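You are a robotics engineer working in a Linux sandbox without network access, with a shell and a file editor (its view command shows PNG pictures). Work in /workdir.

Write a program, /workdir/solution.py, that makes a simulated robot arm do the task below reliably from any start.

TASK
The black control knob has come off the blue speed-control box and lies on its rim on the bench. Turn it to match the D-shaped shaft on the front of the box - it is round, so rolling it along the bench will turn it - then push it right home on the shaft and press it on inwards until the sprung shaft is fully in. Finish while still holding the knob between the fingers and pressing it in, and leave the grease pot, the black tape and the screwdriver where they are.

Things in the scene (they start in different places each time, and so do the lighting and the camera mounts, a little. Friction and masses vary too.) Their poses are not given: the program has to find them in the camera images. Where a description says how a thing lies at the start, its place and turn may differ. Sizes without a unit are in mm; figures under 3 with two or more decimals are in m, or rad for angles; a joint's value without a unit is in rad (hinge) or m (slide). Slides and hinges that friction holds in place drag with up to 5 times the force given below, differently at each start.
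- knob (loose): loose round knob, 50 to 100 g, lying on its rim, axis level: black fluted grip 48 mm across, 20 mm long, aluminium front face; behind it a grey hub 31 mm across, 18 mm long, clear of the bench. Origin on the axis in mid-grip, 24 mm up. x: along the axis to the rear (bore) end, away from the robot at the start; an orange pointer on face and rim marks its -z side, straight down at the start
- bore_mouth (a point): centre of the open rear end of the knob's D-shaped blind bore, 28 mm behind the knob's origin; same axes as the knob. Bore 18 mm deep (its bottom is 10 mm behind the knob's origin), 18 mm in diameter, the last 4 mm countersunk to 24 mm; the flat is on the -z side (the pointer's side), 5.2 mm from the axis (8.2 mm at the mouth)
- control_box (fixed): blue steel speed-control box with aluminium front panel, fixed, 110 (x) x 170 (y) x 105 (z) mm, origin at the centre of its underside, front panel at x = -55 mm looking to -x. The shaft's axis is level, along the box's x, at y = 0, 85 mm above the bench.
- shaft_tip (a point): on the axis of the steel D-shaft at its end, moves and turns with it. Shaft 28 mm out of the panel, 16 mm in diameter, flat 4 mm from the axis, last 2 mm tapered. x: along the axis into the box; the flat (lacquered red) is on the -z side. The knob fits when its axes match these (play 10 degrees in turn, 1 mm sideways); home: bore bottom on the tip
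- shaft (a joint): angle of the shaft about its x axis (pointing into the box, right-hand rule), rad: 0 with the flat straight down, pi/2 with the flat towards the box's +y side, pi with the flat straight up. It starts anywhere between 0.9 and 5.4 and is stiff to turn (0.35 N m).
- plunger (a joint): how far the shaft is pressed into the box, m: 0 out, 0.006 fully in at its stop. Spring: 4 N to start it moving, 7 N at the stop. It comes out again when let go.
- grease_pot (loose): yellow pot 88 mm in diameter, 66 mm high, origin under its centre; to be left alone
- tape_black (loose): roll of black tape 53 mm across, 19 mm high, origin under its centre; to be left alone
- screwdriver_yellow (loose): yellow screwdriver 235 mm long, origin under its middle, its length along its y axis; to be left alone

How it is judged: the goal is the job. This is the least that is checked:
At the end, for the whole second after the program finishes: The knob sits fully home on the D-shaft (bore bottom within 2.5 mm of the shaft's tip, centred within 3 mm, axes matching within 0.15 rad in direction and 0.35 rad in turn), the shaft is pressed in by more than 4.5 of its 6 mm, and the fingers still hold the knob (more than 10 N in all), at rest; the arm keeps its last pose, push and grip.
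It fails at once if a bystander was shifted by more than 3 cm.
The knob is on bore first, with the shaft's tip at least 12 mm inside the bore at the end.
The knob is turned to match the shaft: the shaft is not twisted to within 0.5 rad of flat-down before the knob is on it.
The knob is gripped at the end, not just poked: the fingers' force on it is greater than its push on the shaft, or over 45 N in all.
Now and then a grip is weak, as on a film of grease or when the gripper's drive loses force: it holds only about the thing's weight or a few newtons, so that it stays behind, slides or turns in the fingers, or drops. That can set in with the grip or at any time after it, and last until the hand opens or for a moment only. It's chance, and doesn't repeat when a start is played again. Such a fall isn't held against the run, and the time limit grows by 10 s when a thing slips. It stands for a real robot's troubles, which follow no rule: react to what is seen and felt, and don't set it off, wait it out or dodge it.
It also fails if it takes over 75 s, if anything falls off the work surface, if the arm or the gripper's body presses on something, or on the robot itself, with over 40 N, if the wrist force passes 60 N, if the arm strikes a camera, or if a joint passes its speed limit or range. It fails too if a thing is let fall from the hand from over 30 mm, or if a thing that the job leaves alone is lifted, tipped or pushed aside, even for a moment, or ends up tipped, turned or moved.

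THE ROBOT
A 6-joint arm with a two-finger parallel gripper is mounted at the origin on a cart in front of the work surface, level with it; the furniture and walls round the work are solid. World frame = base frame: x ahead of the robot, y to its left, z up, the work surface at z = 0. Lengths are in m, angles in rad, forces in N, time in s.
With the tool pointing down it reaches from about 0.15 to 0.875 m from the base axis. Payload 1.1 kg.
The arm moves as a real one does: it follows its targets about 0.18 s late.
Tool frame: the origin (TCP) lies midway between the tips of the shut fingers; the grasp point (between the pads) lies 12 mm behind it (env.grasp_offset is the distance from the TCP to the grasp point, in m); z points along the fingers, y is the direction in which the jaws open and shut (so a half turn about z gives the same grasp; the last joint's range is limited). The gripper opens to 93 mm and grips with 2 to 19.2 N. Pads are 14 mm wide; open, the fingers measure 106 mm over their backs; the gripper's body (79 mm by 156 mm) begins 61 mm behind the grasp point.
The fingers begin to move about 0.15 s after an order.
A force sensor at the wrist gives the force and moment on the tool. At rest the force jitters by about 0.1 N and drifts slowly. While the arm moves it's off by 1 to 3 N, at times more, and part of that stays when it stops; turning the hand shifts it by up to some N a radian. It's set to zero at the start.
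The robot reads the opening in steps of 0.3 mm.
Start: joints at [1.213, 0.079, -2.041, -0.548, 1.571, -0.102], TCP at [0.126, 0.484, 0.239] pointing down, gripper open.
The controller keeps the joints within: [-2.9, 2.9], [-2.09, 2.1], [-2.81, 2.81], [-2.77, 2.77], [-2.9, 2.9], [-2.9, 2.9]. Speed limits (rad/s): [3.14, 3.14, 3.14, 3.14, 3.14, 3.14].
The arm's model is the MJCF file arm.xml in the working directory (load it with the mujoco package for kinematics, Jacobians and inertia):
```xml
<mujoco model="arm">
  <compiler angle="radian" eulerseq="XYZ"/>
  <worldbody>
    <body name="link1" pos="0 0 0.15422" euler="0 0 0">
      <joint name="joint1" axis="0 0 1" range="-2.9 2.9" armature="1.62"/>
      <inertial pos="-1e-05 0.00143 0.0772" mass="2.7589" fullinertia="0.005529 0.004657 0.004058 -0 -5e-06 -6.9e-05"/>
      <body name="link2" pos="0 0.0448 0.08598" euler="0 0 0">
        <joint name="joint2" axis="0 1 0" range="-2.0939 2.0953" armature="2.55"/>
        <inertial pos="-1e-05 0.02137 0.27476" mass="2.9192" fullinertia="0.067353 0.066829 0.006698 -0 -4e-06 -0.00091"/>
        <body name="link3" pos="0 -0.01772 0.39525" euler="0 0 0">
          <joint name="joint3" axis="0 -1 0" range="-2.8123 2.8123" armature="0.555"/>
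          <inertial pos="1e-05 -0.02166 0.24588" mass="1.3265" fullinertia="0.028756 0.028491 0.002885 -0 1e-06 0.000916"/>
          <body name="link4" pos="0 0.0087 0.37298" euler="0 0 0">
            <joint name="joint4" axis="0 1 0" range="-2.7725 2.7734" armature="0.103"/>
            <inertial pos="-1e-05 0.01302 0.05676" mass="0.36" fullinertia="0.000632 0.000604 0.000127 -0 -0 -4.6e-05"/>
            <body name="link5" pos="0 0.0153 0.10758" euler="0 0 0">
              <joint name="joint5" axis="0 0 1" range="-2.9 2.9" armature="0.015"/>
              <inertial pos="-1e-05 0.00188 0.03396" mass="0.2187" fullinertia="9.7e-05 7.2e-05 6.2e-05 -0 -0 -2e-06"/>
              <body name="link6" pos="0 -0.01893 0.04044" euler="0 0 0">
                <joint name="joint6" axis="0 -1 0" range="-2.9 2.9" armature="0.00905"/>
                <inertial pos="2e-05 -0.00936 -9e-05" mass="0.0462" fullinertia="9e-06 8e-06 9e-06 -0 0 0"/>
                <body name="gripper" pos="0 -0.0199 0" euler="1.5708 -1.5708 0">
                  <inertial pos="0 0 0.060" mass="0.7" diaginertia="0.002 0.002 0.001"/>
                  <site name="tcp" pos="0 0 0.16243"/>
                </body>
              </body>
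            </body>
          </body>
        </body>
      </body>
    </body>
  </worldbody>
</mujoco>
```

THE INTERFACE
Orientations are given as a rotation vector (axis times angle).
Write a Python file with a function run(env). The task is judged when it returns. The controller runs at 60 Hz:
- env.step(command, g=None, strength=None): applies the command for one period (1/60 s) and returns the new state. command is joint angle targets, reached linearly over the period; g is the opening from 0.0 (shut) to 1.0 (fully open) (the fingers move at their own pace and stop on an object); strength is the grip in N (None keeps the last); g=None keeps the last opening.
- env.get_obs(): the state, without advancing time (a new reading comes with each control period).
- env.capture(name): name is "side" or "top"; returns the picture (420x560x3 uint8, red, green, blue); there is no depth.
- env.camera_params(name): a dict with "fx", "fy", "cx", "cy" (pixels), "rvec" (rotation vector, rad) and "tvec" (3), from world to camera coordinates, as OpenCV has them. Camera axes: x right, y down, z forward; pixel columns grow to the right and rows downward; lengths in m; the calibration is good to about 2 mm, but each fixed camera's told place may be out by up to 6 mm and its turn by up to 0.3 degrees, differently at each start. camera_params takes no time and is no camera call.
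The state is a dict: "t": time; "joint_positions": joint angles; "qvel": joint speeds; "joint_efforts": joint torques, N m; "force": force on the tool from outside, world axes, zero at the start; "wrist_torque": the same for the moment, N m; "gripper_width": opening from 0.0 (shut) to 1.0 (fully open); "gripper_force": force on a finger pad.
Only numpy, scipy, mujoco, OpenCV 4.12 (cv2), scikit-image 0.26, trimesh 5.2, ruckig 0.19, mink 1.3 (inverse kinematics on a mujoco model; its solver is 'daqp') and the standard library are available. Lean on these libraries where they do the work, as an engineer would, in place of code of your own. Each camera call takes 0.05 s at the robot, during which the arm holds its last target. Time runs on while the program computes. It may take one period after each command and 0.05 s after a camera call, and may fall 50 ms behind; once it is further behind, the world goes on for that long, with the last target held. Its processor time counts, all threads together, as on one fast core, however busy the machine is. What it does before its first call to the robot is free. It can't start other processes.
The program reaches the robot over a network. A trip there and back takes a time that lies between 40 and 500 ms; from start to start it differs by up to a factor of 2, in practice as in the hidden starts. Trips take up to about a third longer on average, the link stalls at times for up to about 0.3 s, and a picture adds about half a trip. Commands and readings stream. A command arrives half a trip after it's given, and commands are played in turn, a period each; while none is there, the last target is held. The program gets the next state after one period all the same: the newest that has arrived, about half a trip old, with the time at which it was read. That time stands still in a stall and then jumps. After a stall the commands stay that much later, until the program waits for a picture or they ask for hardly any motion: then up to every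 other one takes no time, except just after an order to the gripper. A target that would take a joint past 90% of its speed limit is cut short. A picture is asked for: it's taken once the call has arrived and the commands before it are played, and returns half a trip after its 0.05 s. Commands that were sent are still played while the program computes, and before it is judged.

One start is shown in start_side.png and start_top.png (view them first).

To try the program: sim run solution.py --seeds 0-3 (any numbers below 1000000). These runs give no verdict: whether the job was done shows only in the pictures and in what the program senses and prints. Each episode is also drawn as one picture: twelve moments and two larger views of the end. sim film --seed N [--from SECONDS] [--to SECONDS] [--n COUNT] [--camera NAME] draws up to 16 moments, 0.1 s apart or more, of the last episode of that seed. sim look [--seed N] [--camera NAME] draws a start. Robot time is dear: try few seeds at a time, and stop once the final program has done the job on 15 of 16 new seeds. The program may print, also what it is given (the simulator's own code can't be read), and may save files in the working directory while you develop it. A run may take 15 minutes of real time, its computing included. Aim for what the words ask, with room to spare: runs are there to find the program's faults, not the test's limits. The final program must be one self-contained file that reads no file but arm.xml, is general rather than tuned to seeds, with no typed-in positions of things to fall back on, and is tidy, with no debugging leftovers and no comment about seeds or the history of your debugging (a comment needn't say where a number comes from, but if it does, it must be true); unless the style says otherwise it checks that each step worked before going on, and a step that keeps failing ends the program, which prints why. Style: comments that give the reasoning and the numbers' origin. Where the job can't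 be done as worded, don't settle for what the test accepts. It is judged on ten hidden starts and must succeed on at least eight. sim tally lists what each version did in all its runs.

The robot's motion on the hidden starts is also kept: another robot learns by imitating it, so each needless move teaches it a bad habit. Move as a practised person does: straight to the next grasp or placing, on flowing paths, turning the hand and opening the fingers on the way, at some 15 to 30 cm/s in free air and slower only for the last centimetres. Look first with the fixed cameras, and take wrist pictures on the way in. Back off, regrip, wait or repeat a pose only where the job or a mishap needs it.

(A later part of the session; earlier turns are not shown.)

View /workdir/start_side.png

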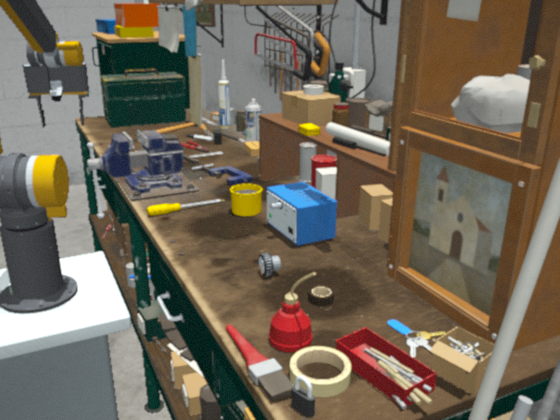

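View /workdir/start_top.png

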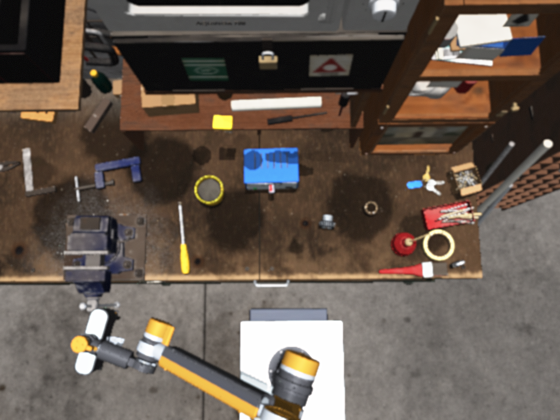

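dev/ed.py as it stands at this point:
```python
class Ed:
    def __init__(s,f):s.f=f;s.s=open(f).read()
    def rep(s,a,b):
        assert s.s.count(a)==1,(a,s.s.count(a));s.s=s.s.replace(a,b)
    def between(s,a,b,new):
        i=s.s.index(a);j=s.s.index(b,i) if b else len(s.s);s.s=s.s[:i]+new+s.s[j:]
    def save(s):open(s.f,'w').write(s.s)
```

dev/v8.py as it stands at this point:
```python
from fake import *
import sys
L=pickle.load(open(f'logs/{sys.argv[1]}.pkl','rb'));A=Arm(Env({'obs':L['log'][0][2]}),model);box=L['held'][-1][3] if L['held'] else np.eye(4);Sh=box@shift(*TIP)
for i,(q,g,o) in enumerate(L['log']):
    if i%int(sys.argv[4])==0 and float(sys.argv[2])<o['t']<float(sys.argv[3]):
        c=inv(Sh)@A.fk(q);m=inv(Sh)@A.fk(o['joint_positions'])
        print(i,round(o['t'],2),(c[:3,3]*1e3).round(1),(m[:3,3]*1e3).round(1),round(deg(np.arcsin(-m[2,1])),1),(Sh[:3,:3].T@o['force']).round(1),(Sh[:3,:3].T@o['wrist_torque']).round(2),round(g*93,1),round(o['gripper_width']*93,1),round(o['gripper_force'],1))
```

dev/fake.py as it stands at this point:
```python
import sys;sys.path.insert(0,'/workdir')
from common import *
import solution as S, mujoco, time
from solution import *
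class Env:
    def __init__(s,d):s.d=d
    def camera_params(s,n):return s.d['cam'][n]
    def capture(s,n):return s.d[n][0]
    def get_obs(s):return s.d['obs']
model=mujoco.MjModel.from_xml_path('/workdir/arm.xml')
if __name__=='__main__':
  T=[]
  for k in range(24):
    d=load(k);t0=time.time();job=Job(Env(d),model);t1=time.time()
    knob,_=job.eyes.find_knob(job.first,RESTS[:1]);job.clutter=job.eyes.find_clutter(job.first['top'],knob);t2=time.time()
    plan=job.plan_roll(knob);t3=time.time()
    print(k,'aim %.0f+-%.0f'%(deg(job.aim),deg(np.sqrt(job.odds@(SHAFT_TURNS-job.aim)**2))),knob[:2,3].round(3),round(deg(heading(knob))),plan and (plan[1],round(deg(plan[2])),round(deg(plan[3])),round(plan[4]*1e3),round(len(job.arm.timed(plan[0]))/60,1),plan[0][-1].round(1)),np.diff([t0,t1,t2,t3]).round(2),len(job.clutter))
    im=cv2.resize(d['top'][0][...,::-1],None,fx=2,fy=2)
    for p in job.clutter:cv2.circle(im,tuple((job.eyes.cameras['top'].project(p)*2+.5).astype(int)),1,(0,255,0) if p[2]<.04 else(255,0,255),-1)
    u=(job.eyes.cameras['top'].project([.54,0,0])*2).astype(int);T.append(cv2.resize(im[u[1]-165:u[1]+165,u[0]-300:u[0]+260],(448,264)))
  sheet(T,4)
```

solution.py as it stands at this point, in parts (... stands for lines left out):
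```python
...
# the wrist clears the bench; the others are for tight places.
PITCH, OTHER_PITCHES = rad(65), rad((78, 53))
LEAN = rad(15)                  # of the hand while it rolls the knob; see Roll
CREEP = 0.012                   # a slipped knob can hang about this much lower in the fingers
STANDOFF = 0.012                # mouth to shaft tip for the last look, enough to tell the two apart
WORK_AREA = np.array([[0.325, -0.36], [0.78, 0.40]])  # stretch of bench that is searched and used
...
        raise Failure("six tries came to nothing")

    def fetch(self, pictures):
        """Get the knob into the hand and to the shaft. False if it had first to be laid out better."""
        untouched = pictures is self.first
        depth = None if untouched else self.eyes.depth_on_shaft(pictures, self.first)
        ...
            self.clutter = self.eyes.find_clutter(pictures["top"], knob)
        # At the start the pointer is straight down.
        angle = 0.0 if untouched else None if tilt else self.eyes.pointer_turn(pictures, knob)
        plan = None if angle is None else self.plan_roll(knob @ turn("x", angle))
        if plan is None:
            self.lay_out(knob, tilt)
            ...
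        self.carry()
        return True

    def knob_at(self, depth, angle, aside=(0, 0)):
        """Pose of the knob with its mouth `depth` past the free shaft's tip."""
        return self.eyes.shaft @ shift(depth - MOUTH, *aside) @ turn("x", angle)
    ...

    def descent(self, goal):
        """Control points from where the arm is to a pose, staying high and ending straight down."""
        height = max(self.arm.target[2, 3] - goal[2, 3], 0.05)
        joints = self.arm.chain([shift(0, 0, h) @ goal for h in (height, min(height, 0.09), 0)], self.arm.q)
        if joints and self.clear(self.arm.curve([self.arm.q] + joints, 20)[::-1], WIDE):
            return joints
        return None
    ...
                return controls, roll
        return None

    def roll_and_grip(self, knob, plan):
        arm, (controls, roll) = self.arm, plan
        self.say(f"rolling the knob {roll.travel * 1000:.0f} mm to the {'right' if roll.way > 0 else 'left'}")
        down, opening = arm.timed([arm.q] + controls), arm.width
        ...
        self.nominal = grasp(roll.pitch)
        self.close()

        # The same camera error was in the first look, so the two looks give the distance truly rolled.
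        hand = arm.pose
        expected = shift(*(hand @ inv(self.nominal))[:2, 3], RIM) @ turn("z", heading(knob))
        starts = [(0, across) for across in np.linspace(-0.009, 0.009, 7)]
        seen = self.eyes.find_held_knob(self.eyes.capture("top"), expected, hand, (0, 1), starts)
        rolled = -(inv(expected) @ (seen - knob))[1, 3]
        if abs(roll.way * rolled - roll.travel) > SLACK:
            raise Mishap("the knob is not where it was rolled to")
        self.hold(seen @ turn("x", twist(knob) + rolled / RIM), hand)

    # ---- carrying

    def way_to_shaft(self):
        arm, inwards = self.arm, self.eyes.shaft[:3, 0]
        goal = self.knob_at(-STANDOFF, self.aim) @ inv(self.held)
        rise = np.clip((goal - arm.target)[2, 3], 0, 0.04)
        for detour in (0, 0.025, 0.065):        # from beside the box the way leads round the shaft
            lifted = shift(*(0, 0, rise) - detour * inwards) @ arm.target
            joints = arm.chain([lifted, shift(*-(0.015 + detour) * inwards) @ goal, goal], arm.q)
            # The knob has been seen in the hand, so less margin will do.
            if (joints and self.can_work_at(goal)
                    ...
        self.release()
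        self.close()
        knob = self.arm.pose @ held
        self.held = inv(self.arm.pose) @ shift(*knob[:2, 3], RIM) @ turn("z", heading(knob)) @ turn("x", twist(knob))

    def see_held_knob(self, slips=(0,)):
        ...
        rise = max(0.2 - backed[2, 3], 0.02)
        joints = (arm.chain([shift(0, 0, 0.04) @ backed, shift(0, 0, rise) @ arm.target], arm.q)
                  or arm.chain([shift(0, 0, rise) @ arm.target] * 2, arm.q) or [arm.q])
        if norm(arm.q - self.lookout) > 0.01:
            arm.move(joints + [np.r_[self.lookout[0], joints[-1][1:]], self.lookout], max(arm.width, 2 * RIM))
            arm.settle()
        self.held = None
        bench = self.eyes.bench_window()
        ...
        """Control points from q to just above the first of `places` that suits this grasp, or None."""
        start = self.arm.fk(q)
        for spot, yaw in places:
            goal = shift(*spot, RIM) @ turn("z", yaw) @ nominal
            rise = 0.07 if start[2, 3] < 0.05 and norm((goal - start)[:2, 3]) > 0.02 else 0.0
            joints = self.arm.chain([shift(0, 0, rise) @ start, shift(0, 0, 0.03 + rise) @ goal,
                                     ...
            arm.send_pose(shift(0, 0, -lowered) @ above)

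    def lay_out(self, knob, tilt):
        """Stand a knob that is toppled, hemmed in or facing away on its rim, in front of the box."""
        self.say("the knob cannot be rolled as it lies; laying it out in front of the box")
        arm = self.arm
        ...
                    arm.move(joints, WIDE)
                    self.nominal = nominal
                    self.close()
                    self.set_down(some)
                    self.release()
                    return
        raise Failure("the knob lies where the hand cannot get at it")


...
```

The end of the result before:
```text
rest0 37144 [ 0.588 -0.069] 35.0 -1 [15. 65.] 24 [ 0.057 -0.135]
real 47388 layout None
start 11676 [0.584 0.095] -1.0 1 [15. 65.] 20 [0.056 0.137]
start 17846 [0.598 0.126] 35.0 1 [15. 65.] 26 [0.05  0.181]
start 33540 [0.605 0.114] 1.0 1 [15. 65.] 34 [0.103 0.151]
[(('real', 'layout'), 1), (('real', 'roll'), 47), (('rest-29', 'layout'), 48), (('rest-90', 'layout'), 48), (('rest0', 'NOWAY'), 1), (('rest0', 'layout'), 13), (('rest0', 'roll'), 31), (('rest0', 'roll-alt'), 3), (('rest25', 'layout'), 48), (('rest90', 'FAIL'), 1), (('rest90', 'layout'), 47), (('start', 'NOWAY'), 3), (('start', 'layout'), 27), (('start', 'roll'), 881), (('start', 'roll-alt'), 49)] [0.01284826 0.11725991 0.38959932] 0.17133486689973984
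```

```bash
cd /workdir; python - <<'E'
import sys;sys.path.insert(0,'dev')
from ed import Ed
e=Ed('solution.py')
e.rep("for detour in (0, 0.025, 0.065):        #","for detour in (0, 0.03, 0.07, 0.12, 0.18):      #")
e.rep("(0.015 + detour) * inwards","(0.015 + detour / 2) * inwards")
e.between("        plan = None if angle is None","    def knob_at",'''        if angle is not None:
            knob = knob @ turn("x", angle)
        plan = None if angle is None else self.plan_roll(knob)
        by_sight = plan is not None
        if not by_sight:
            knob = self.lay_out(knob, tilt)
            plan = None if angle is None else self.plan_roll(knob)
            if plan is None or norm(rotvec(self.arm.target, plan[1].hand(0))) > SWIVEL:
                return False
        self.roll_and_grip(knob, plan, by_sight)
        self.carry()
        return True

''')
e.rep("False if it had first to be laid out better.","False if it was only laid out, for a fresh look.")
e.rep("CREEP = 0.012 ","SWIVEL = 0.8                    # the open hand can turn this far about the knob without lifting off\nCREEP = 0.012 ")
e.rep('''        height = max(self.arm.target[2, 3] - goal[2, 3], 0.05)
        joints = self.arm.chain([shift(0, 0, h) @ goal for h in (height, min(height, 0.09), 0)], self.arm.q)
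''','''        height = self.arm.target[2, 3] - goal[2, 3]
        heights = (height, min(height, 0.09), 0) if height > 0.02 else (0.008, 0)
        joints = self.arm.chain([shift(0, 0, h) @ goal for h in heights], self.arm.q)
''')
e.rep("def roll_and_grip(self, knob, plan):\n",'''def roll_and_grip(self, knob, plan, by_sight):
        """`by_sight` says that the knob's place comes from the cameras, not from having put it there."""
''')
e.between("        # The same camera error was in the first look","    # ---- carrying",'''        hand = arm.pose
        expected = shift(*(hand @ inv(self.nominal))[:2, 3], RIM) @ turn("z", heading(knob))
        starts = [(0, across) for across in np.linspace(-0.009, 0.009, 7)]
        seen = self.eyes.find_held_knob(self.eyes.capture("top"), expected, hand, (0, 1), starts)
        if norm((seen - expected)[:2, 3]) > 0.016:
            raise Mishap("the knob is not where it was rolled to")
        # Start and end are measured by the same means, so the cameras' error drops out of the distance rolled.
        rolled = (inv(expected) @ (knob - (seen if by_sight else expected)))[1, 3]
        self.hold(seen @ turn("x", twist(knob) + rolled / RIM), hand)

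''')
e.rep('''facing away on its rim, in front of the box."""''','''facing away on its rim in front of the box; returns its pose."""''')
e.rep('''                    self.set_down(some)
                    self.release()
                    return
''','''                    held = inv(arm.pose) @ knob
                    self.set_down(some)
                    if not self.on_rim():
                        raise Mishap("the knob has left the fingers")
                    self.release()
                    laid = arm.pose @ inv(nominal)
                    return lying(*laid[:2, 3], heading(laid), 0) @ turn("x", twist(arm.pose @ held))
''')
e.rep('''shift(*knob[:2, 3], RIM) @ turn("z", heading(knob)) @ turn("x", twist(knob))''','''lying(*knob[:2, 3], heading(knob), 0) @ turn("x", twist(knob))''')
e.rep('''shift(*(hand @ inv(self.nominal))[:2, 3], RIM) @ turn("z", heading(knob))''','''lying(*(hand @ inv(self.nominal))[:2, 3], heading(knob), 0)''')
e.rep('''shift(*spot, RIM) @ turn("z", yaw) @ nominal''','''lying(*spot, yaw, 0) @ nominal''')
e.rep("""        if norm(arm.q - self.lookout) > 0.01:
            arm.move(joints + [np.r_[self.lookout[0], joints[-1][1:]], self.lookout], max(arm.width, 2 * RIM))""","""        if norm(arm.q - self.lookout) > 0.01:
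            # It rises well before it swings or turns the hand, so that the fingers are off the knob by then.
            arm.move(joints[:1] + joints + joints[-1:] + [self.lookout], max(arm.width, 2 * RIM))""")
e.save()
E
export OMP_NUM_THREADS=1 OPENBLAS_NUM_THREADS=1; python dev/t12.py; cat solution.py dev/wrap.py > dev/x2.py; for s in 127 142 139 103 107 146; do sim run dev/x2.py --seeds $s | grep -v "^1 run" > dev/o$s.txt & done; wait; cat dev/o1*.txt; rm dev/o1*.txt
```

```text
start 37144 [ 0.572 -0.192] 23.0 1 [15. 65.] 63 [ 0.125 -0.325]
real 47388 layout None
[(('real', 'layout'), 1), (('real', 'roll'), 47), (('rest-29', 'layout'), 48), (('rest-90', 'layout'), 48), (('rest0', 'layout'), 13), (('rest0', 'roll'), 32), (('rest0', 'roll-alt'), 3), (('rest25', 'layout'), 48), (('rest90', 'FAIL'), 1), (('rest90', 'layout'), 47), (('start', 'NOWAY'), 1), (('start', 'layout'), 27), (('start', 'roll'), 883), (('start', 'roll-alt'), 49)] [0.012941   0.1178748  0.38741922] 0.17133486689973984
seed 103: ran (16.49 s, 0.41 s of it while the program computed)
  peaks (forces smoothed over 0.04 s; joint_speed as a share of its limit): {'wrist_N': 19.23, 'joint_speed': 0.43}
  printed:
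      0.0 s  the shaft's flat is at 230 degrees
      0.0 s  rolling the knob 48 mm to the left
      9.2 s  DBG [0.1 3.6 1.1] pitch -2.2 hand roll 26
      9.2 s  DBG pointer None 0.0 -0.6 36
     13.2 s  the knob is home and pressed in with 17 N
    END free 16.6 depth 22.7->22.7 [-17.4   0.1   5.9] [-17.4   0.1   6. ] yield [0. 0.] felt [ 0.3 -0.8] grip 19.2
    SEEN [23.5  0.4  1. ] pitch -3.8
    log 33278
seed 103 drawn, picture: /workdir/pics/film_109_103.png
seed 107: ran (15.66 s, 0.32 s of it while the program computed)
  peaks (forces smoothed over 0.04 s; joint_speed as a share of its limit): {'wrist_N': 20.42, 'joint_speed': 0.32}
  printed:
      0.0 s  the shaft's flat is at 72 degrees
      0.0 s  rolling the knob 24 mm to the right
      8.7 s  DBG [-0.3  0.  -0.3] pitch -0.4 hand roll -9
      8.7 s  DBG pointer 0.0 5.1 5.0 -4
     12.5 s  the knob is home and pressed in with 17 N
    END free 18.0 depth 24.1->24.2 [-16.6   1.8   6.2] [-16.7   1.8   6.2] yield [0. 0.] felt [-0.  -0.5] grip 19.2
    SEEN [24.3  0.3 -0.1] pitch -0.5
    log 46039
seed 107 drawn, picture: /workdir/pics/film_112_107.png
seed 127: ran (25.25 s, 0.92 s of it while the program computed)
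  peaks (forces smoothed over 0.04 s; joint_speed as a share of its limit): {'wrist_N': 20.47, 'joint_speed': 0.46}
  printed:
      0.0 s  the shaft's flat is at 114 degrees
      0.0 s  the knob cannot be rolled as it lies; laying it out in front of the box
     10.6 s  rolling the knob 33 mm to the right
     18.1 s  DBG [-1.2 -1.1 -0. ] pitch 0.5 hand roll 7
     18.1 s  DBG pointer 0.0 7.3 7.2 -4
     22.1 s  the knob is home and pressed in with 16 N
    END free 16.3 depth 23.0->23.0 [-16.5   1.9   6.4] [-16.5   2.    6.4] yield [1.6 0. ] felt [ 0.6 -0.3] grip 19.1
    SEEN [24.1  0.6  0.5] pitch 0.0
    log 47388
seed 127 drawn, picture: /workdir/pics/film_108_127.png
seed 139: ran (16.7 s, 0.44 s of it while the program computed)
  peaks (forces smoothed over 0.04 s; joint_speed as a share of its limit): {'wrist_N': 19.06, 'joint_speed': 0.28}
  printed:
      0.0 s  the shaft's flat is at 275 degrees
      0.0 s  rolling the knob 29 mm to the left
      9.1 s  DBG [-1.1 -2.3  1.5] pitch -2.0 hand roll -8
      9.1 s  DBG pointer -0.13962634015954636 2.2 0.1 -8
     13.4 s  the knob is home and pressed in with 16 N
    END free 18.0 depth 24.3->24.3 [-16.   -1.8   6.3] [-15.9  -1.8   6.3] yield [-0.1  0. ] felt [-0.2 -0.5] grip 19.2
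    SEEN [23.5  0.4  0.9] pitch -2.3
    log 18104
seed 139 drawn, picture: /workdir/pics/film_110_139.png
seed 142: ran (16.0 s, 0.31 s of it while the program computed)
  peaks (forces smoothed over 0.04 s; joint_speed as a share of its limit): {'wrist_N': 21.18, 'joint_speed': 0.31}
  printed:
      0.0 s  the shaft's flat is at 133 degrees
      0.0 s  rolling the knob 49 mm to the right
      8.4 s  DBG [-0.4  0.7 -0.2] pitch -3.7 hand roll 19
      8.4 s  DBG pointer 0.0 3.6 3.6 0
     12.6 s  the knob is home and pressed in with 17 N
    END free 17.8 depth 24.4->24.4 [-16.8   1.6   7.9] [-16.8   1.6   7.9] yield [1.4 0. ] felt [ 0.6 -0.1] grip 19.2
    SEEN [24.4  0.3  0.3] pitch -1.7
    log 33540
seed 142 drawn, picture: /workdir/pics/film_111_142.png
seed 146: ran (15.89 s, 0.34 s of it while the program computed)
  peaks (forces smoothed over 0.04 s; joint_speed as a share of its limit): {'wrist_N': 20.91, 'joint_speed': 0.28}
  printed:
      0.0 s  the shaft's flat is at 69 degrees
      0.0 s  rolling the knob 23 mm to the right
      7.8 s  DBG [-1.2 -0.3  1. ] pitch -0.9 hand roll 7
      7.8 s  DBG pointer None 1.9 1.9 0
     12.6 s  the knob is seen 24 of 24 mm in
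     12.8 s  the knob is home and pressed in with 18 N
    END free 20.6 depth 27.1->27.1 [-18.3  -1.4   8.4] [-18.3  -1.4   8.4] yield [0. 0.] felt [ 0.  -0.5] grip 19.2
    SEEN [23.7  1.5 -0.8] pitch -1.6
    log 48050
seed 146 drawn, picture: /workdir/pics/film_113_146.png
```

View /workdir/pics/film_108_127.png

```bash
cd /workdir; python dev/v8.py 48050 8 11.5 9; python dev/v8.py 47388 3 16 20 | cut -c1-130; python - <<'E'
import sys;sys.path.insert(0,'dev')
from fake import *
d=load(0);s=Camera(d['cam']['side']);t=Camera(d['cam']['top'])
im=[cv2.resize(d[n][0][...,::-1],None,fx=3,fy=3,interpolation=cv2.INTER_CUBIC) for n in('side','top')]
A=Arm(Env(d),model);q=A.ik(shift(.56,.2,.239)@grasp(PITCH),A.q);P=np.array([A.fk(x)[:3,3] for x in A.curve([A.q,q,A.ik(shift(.56,.2,.11)@grasp(PITCH),q),A.ik(shift(.56,.2,.024)@grasp(PITCH),q)],25)])
for I,c in zip(im,(s,t)):
    for p in P:
        cv2.circle(I,tuple((c.project(p)*3+1).astype(int)),3,(0,255,0),-1);cv2.circle(I,tuple((c.project(p*[1,1,0])*3+1).astype(int)),2,(0,0,255),-1)
cv2.imwrite('z.png',cv2.hconcat([im[0][200:900,:900],im[1][450:1150,:900]]));print(P.round(2)[:12])
E
```

View /workdir/z.png

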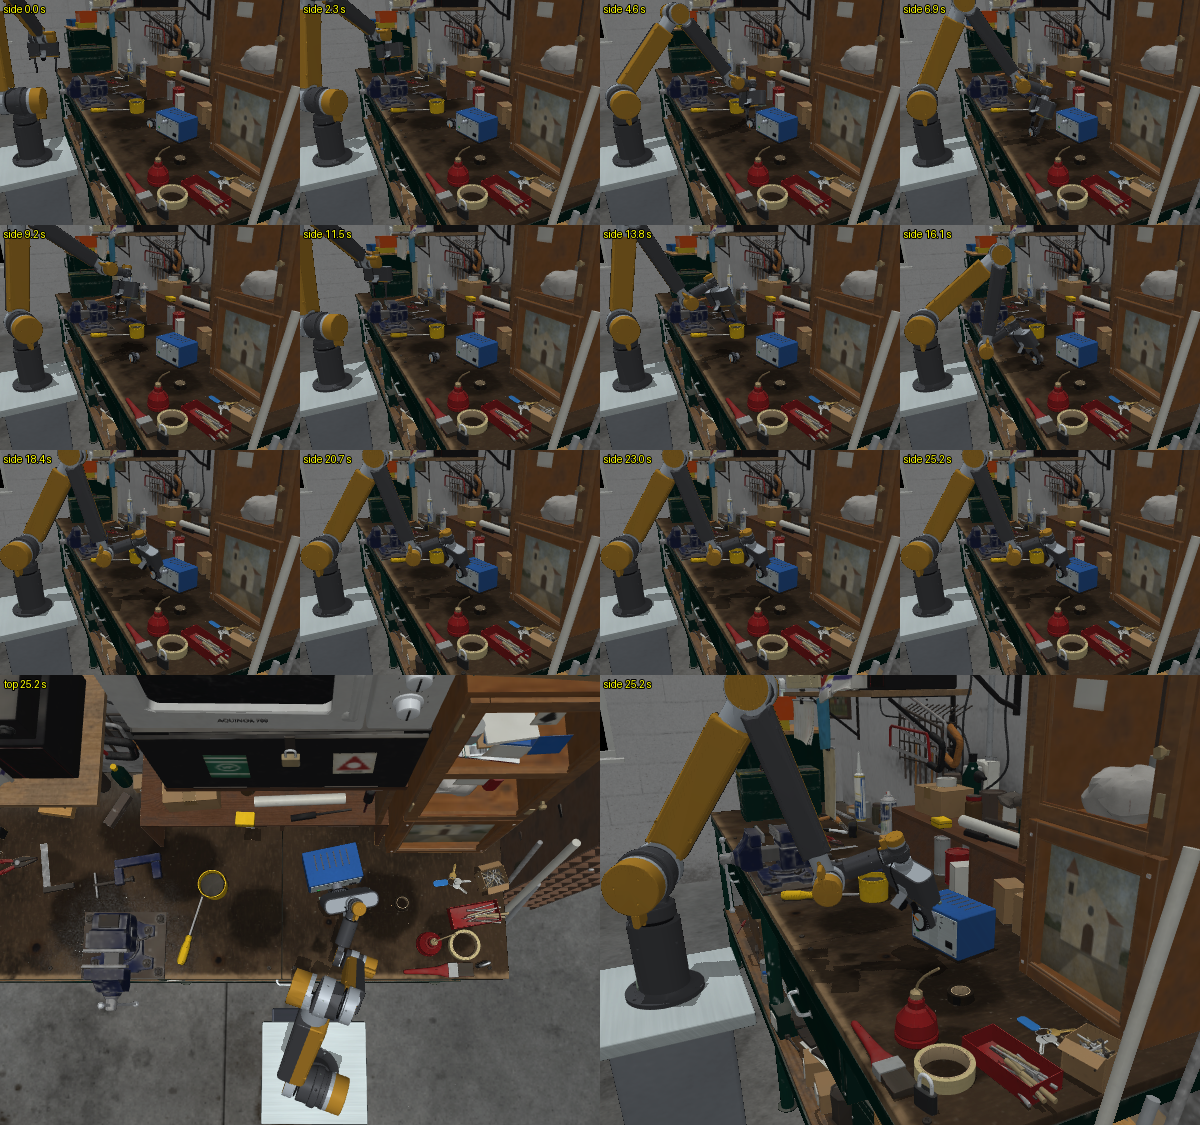

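```text
396 8.07 [-34.6   0.9  -7.2] [-37.6   0.7  -7.2] 7.5 [ 0.   0.2 -0.7] [-0.09  0.24  0.  ] 24.0 47.5 13.9
405 8.23 [-30.1   0.9  -7.2] [-37.1   0.8  -7. ] 7.5 [-0.4  0.4 -0.7] [-0.08  0.26  0.  ] 24.0 47.5 13.9
414 8.38 [-25.6   0.9  -7.2] [-34.    0.9  -5.9] 7.5 [ 0.2  0.3 -1. ] [-0.08  0.25  0.02] 24.0 47.5 13.9
423 8.54 [-21.1   0.9  -7.2] [-29.7   1.   -6.3] 7.5 [-0.2  0.2 -0.8] [-0.09  0.25  0.02] 24.0 47.5 13.9
432 8.69 [-19.1   0.9  -7.2] [-25.6   1.   -6.8] 7.5 [-0.1  0.3 -0.5] [-0.08  0.25  0.01] 24.0 47.5 13.9
441 8.83 [-17.2   0.9  -7.2] [-21.9   1.   -7.1] 7.5 [ 0.2  0.8 -0.8] [-0.09  0.25  0.01] 24.0 47.5 13.9
450 8.99 [-14.4   0.9  -7.2] [-19.4   1.   -7.2] 7.5 [-0.3  0.  -0.5] [-0.08  0.25  0.01] 24.0 47.5 13.9
459 9.13 [-12.1   0.9  -7.2] [-17.3   0.9  -7.2] 7.5 [-0.4  0.3 -0.6] [-0.1   0.25 -0.  ] 24.0 47.5 13.9
468 9.28 [-9.7  0.9 -7.2] [-14.9   0.9  -7.2] 7.5 [-0.1  0.4 -0.5] [-0.12  0.26  0.  ] 24.0 47.5 13.9
477 9.44 [-7.3  0.9 -7.2] [-12.3   0.9  -7.2] 7.5 [-0.3  0.2 -0.6] [-0.13  0.26 -0.01] 24.0 47.5 13.9
486 9.58 [-5.   0.9 -7.2] [-10.    0.9  -7.2] 7.5 [-0.2  0.1 -0.5] [-0.14  0.26 -0.03] 24.0 47.5 13.9
495 9.73 [-2.5  0.9 -7.2] [-7.6  0.9 -7.2] 7.5 [-0.4 -0.1 -0.2] [-0.14  0.28 -0.03] 24.0 47.5 13.9
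504 9.88 [-0.1  0.9 -7.2] [-5.4  0.9 -7.2] 7.5 [-0.8 -0.2  0.4] [-0.14  0.35 -0.01] 24.0 47.5 13.9
513 10.03 [ 2.   0.9 -7. ] [-3.2  0.9 -7.3] 7.5 [-4.6 -0.3  1.9] [-0.15  0.71  0.02] 24.0 47.5 19.2
522 10.19 [ 2.9  0.9 -6.4] [-0.8  0.9 -7.4] 7.5 [-5.6 -0.8  2.6] [-0.15  0.87  0.04] 24.0 47.5 19.2
531 10.33 [ 3.6  0.9 -6. ] [ 0.9  0.9 -7.3] 7.5 [-6.6 -0.4  2.6] [-0.16  1.    0.05] 24.0 47.5 19.2
540 10.49 [ 4.7  0.9 -5.8] [ 1.7  0.9 -7.3] 7.5 [-6.6 -0.8  2.3] [-0.17  1.09  0.05] 24.0 47.5 19.2
549 10.63 [ 5.4  0.9 -5.7] [ 2.3  0.9 -7.3] 7.5 [-8.4 -0.9  2.5] [-0.18  1.34  0.06] 24.0 47.5 19.2
558 10.78 [ 5.9  0.9 -5. ] [ 2.4  0.9 -7.5] 7.5 [-13.7  -1.    5.6] [-0.19  1.91  0.13] 24.0 47.5 19.2
567 10.94 [ 6.1  0.9 -4.1] [ 2.5  0.9 -7.7] 7.5 [-17.8  -1.5   8.3] [-0.18  2.35  0.17] 24.0 47.5 19.2
576 11.08 [ 6.2  0.9 -3.9] [ 2.6  0.9 -7.8] 7.5 [-18.5  -1.1   9.5] [-0.14  2.4   0.21] 24.0 47.5 19.2
585 11.23 [ 6.3  0.9 -3.8] [ 2.6  1.  -7.7] 7.5 [-18.   -1.3   8.1] [-0.19  2.39  0.19] 24.0 47.5 19.2
594 11.38 [ 6.3  0.9 -3.8] [ 2.6  1.  -7.7] 7.5 [-18.   -1.2   7.8] [-0.18  2.42  0.21] 24.0 47.5 19.2
140 3.14 [ 41.9 194.5  57.1] [ 24.  279.7  99.5] -12.9 [0.2 0.6 0.3] [ 0.16 -0.1   0.  ] 74.0 74.0 0.0
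160 3.48 [ 42.2 144.4 -21.5] [ 42.4 193.8  54.9] -14.3 [ 0.2  0.6 -1.1] [ 0.15 -0.13 -0.  ] 74.0 74.0 0.0
180 3.8 [ 38.2 141.6 -66.1] [ 43.7 146.2 -19. ] -14.9 [ 0.2 -0.4 -0.3] [ 0.17 -0.16  0.01] 74.0 74.0 0.0
200 4.14 [ 38.  141.6 -68. ] [ 38.8 141.2 -63.8] -15.0 [ 0.6 -0.2 -0.7] [ 0.18 -0.17 -0.  ] 24.0 74.0 0.0
220 4.46 [ 38.  141.6 -68. ] [ 38.6 140.9 -67. ] -15.1 [ 0.3 -0.   0.9] [ 0.11 -0.02 -0.04] 24.0 47.5 19.1
240 4.8 [ 35.7 139.6 -48.2] [ 38.6 140.9 -67.1] -15.1 [-0.4 -0.   3.9] [-0.09  0.21 -0.04] 24.0 47.5 19.1
260 5.12 [-23.2 115.   -2.2] [ 33.4 140.6 -50.4] -14.3 [ 1.1 -0.7 -1.3] [ 0.25 -0.24  0.01] 24.0 47.5 19.2
280 5.47 [-88.9 102.  -36.6] [-25.5 115.3  -5.5] -7.4 [-0.8  0.  -1.1] [ 0.1  -0.23  0.01] 24.0 47.5 19.1
300 5.8 [-93.3 102.2 -56.2] [-84.7 102.5 -34.1] -0.9 [-0.  -0.8 -0.7] [ 0.01 -0.25  0.01] 24.0 47.5 19.2
320 6.14 [-93.3 102.2 -56.3] [-92.8 102.6 -54.9] -0.0 [ 0.3 -0.2 -0.9] [ 0.01 -0.27 -0.  ] 24.0 47.5 19.2
340 6.47 [-93.3 102.2 -62. ] [-93.1 102.3 -56. ] -0.0 [ 0.4 -0.2 -0.7] [ 0.   -0.26 -0.  ] 24.0 47.5 19.2
360 6.81 [-93.3 102.2 -67.7] [-93.4 102.3 -61.9] 0.0 [-0.1 -0.1 -0.9] [ 0.   -0.26  0.01] 24.0 47.5 19.2
380 7.14 [-93.3 102.2 -69.3] [-93.  102.2 -67.3] -0.0 [-2.3  2.2 13.3] [ 0.36  1.26 -0.18] 60.0 47.5 19.0
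400 7.47 [-93.3 102.2 -69.3] [-92.5 102.2 -67.8] -0.0 [-0.3 -0.6 -0.2] [ 0.   -0.16  0.01] 60.0 50.8 0.0
420 7.89 [-91.2 102.1 -61.7] [-93.3 102.2 -69.4] 0.0 [ 0.5 -0.3 -0.1] [-0.  -0.2  0. ] 60.0 60.1 0.0
440 8.24 [-81.7 103.    3.2] [-92.  101.9 -59.3] 0.1 [ 0.1 -0.2 -0.1] [-0.   -0.23  0.  ] 60.0 60.1 0.0
460 8.57 [-71.6 158.9  76.9] [-82.3 103.9   5.2] -0.0 [ 0.1 -1.   0.5] [-0.02 -0.21  0.01] 60.0 60.1 0.0
480 8.91 [-63.5 254.4 103.1] [-70.4 160.7  75.1] -0.6 [ 0.6 -1.6 -0.5] [ 0.02 -0.18  0.  ] 60.0 60.1 0.0
500 9.23 [-74.5 351.7 120.7] [-62.8 252.5 102.9] -1.1 [ 0.  -0.8  0.1] [ 0.04 -0.14  0.  ] 60.0 60.1 0.0
520 9.57 [-105.6  444.6  137.2] [-73.5 349.8 120.9] -1.2 [ 0.3 -2.1 -0.9] [ 0.05 -0.09 -0.  ] 60.0 60.1 0.0
540 9.9 [-143.   511.4  150.4] [-104.1  442.6  137.4] -0.8 [ 0.4 -0.5 -0.3] [ 0.03 -0.04  0.  ] 60.0 60.1 0.0
560 10.24 [-151.6  523.7  153.1] [-140.9  508.9  150.5] -0.2 [-0.   0.5 -0.4] [0.03 0.01 0.  ] 60.0 60.1 0.0
580 10.57 [-151.6  523.7  153.1] [-150.8  522.7  153. ] -0.0 [-0.  -0.1 -0.4] [-0.   -0.01  0.  ] 60.0 60.1 0.0
600 12.15 [-145.6  516.5  152.4] [-151.6  523.7  153.1] 0.0 [ 0.4 -0.1 -0.1] [-0.    0.    0.01] 60.4 60.1 0.0
620 12.47 [-106.2  459.9  146.5] [-145.1  515.9  152.4] -0.2 [-0.8 -0.  -0.3] [0.02 0.02 0.  ] 63.2 60.4 0.0
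640 12.81 [-65.  370.3 134.4] [-105.5  459.1  146.3] -1.7 [ 0.4 -0.7 -0.2] [0.01 0.04 0.  ] 68.0 62.8 0.0
660 13.13 [-44.3 274.7 115.7] [-65.7 373.3 135.9] -4.3 [0.2 0.9 0.5] [-0.01  0.06  0.  ] 72.3 67.6 0.0
680 13.47 [-46.3 180.4  84.3] [-44.3 280.1 118.3] -7.5 [-0.4 -1.2  0.2] [0.01 0.12 0.  ] 73.9 71.8 0.0
700 13.82 [-68.4 111.3  20.4] [-45.  181.3  85.4] -11.4 [-0.2  0.4  0.3] [ 0.04  0.16 -0.  ] 74.0 74.0 0.0
720 14.12 [-85.2 102.7 -51.8] [-63.6 116.5  27.8] -14.2 [ 0.5 -0.5  0.8] [ 0.06  0.19 -0.01] 74.0 74.0 0.0
740 14.48 [-87.7 100.9 -64.9] [-84.5 102.6 -48.3] -14.9 [-0.1  0.9 -1.1] [0.11 0.21 0.  ] 74.1 74.0 0.0
760 14.8 [-87.2  87.1 -66.3] [-87.5 100.5 -63.3] -15.0 [ 0.2 -0.3 -0.2] [0.1  0.2  0.01] 63.3 74.6 0.0
780 15.14 [-86.8  72.8 -67.7] [-87.1  87.3 -65.8] -15.0 [ 1.  -0.3  0. ] [ 0.1   0.21 -0.  ] 52.2 64.6 0.0
800 15.47 [-86.7  70.  -68. ] [-86.8  73.5 -67.5] -15.0 [-0.1 -0.1  0. ] [ 0.1   0.19 -0.  ] 24.0 52.9 0.0
[[0.13 0.48 0.24]
 [0.19 0.48 0.24]
 [0.24 0.47 0.23]
 [0.3  0.45 0.23]
 [0.34 0.43 0.22]
 [0.38 0.41 0.22]
 [0.42 0.39 0.21]
 [0.45 0.36 0.2 ]
 [0.47 0.34 0.19]
 [0.49 0.32 0.19]
 [0.51 0.3  0.18]
 [0.52 0.28 0.17]]
```

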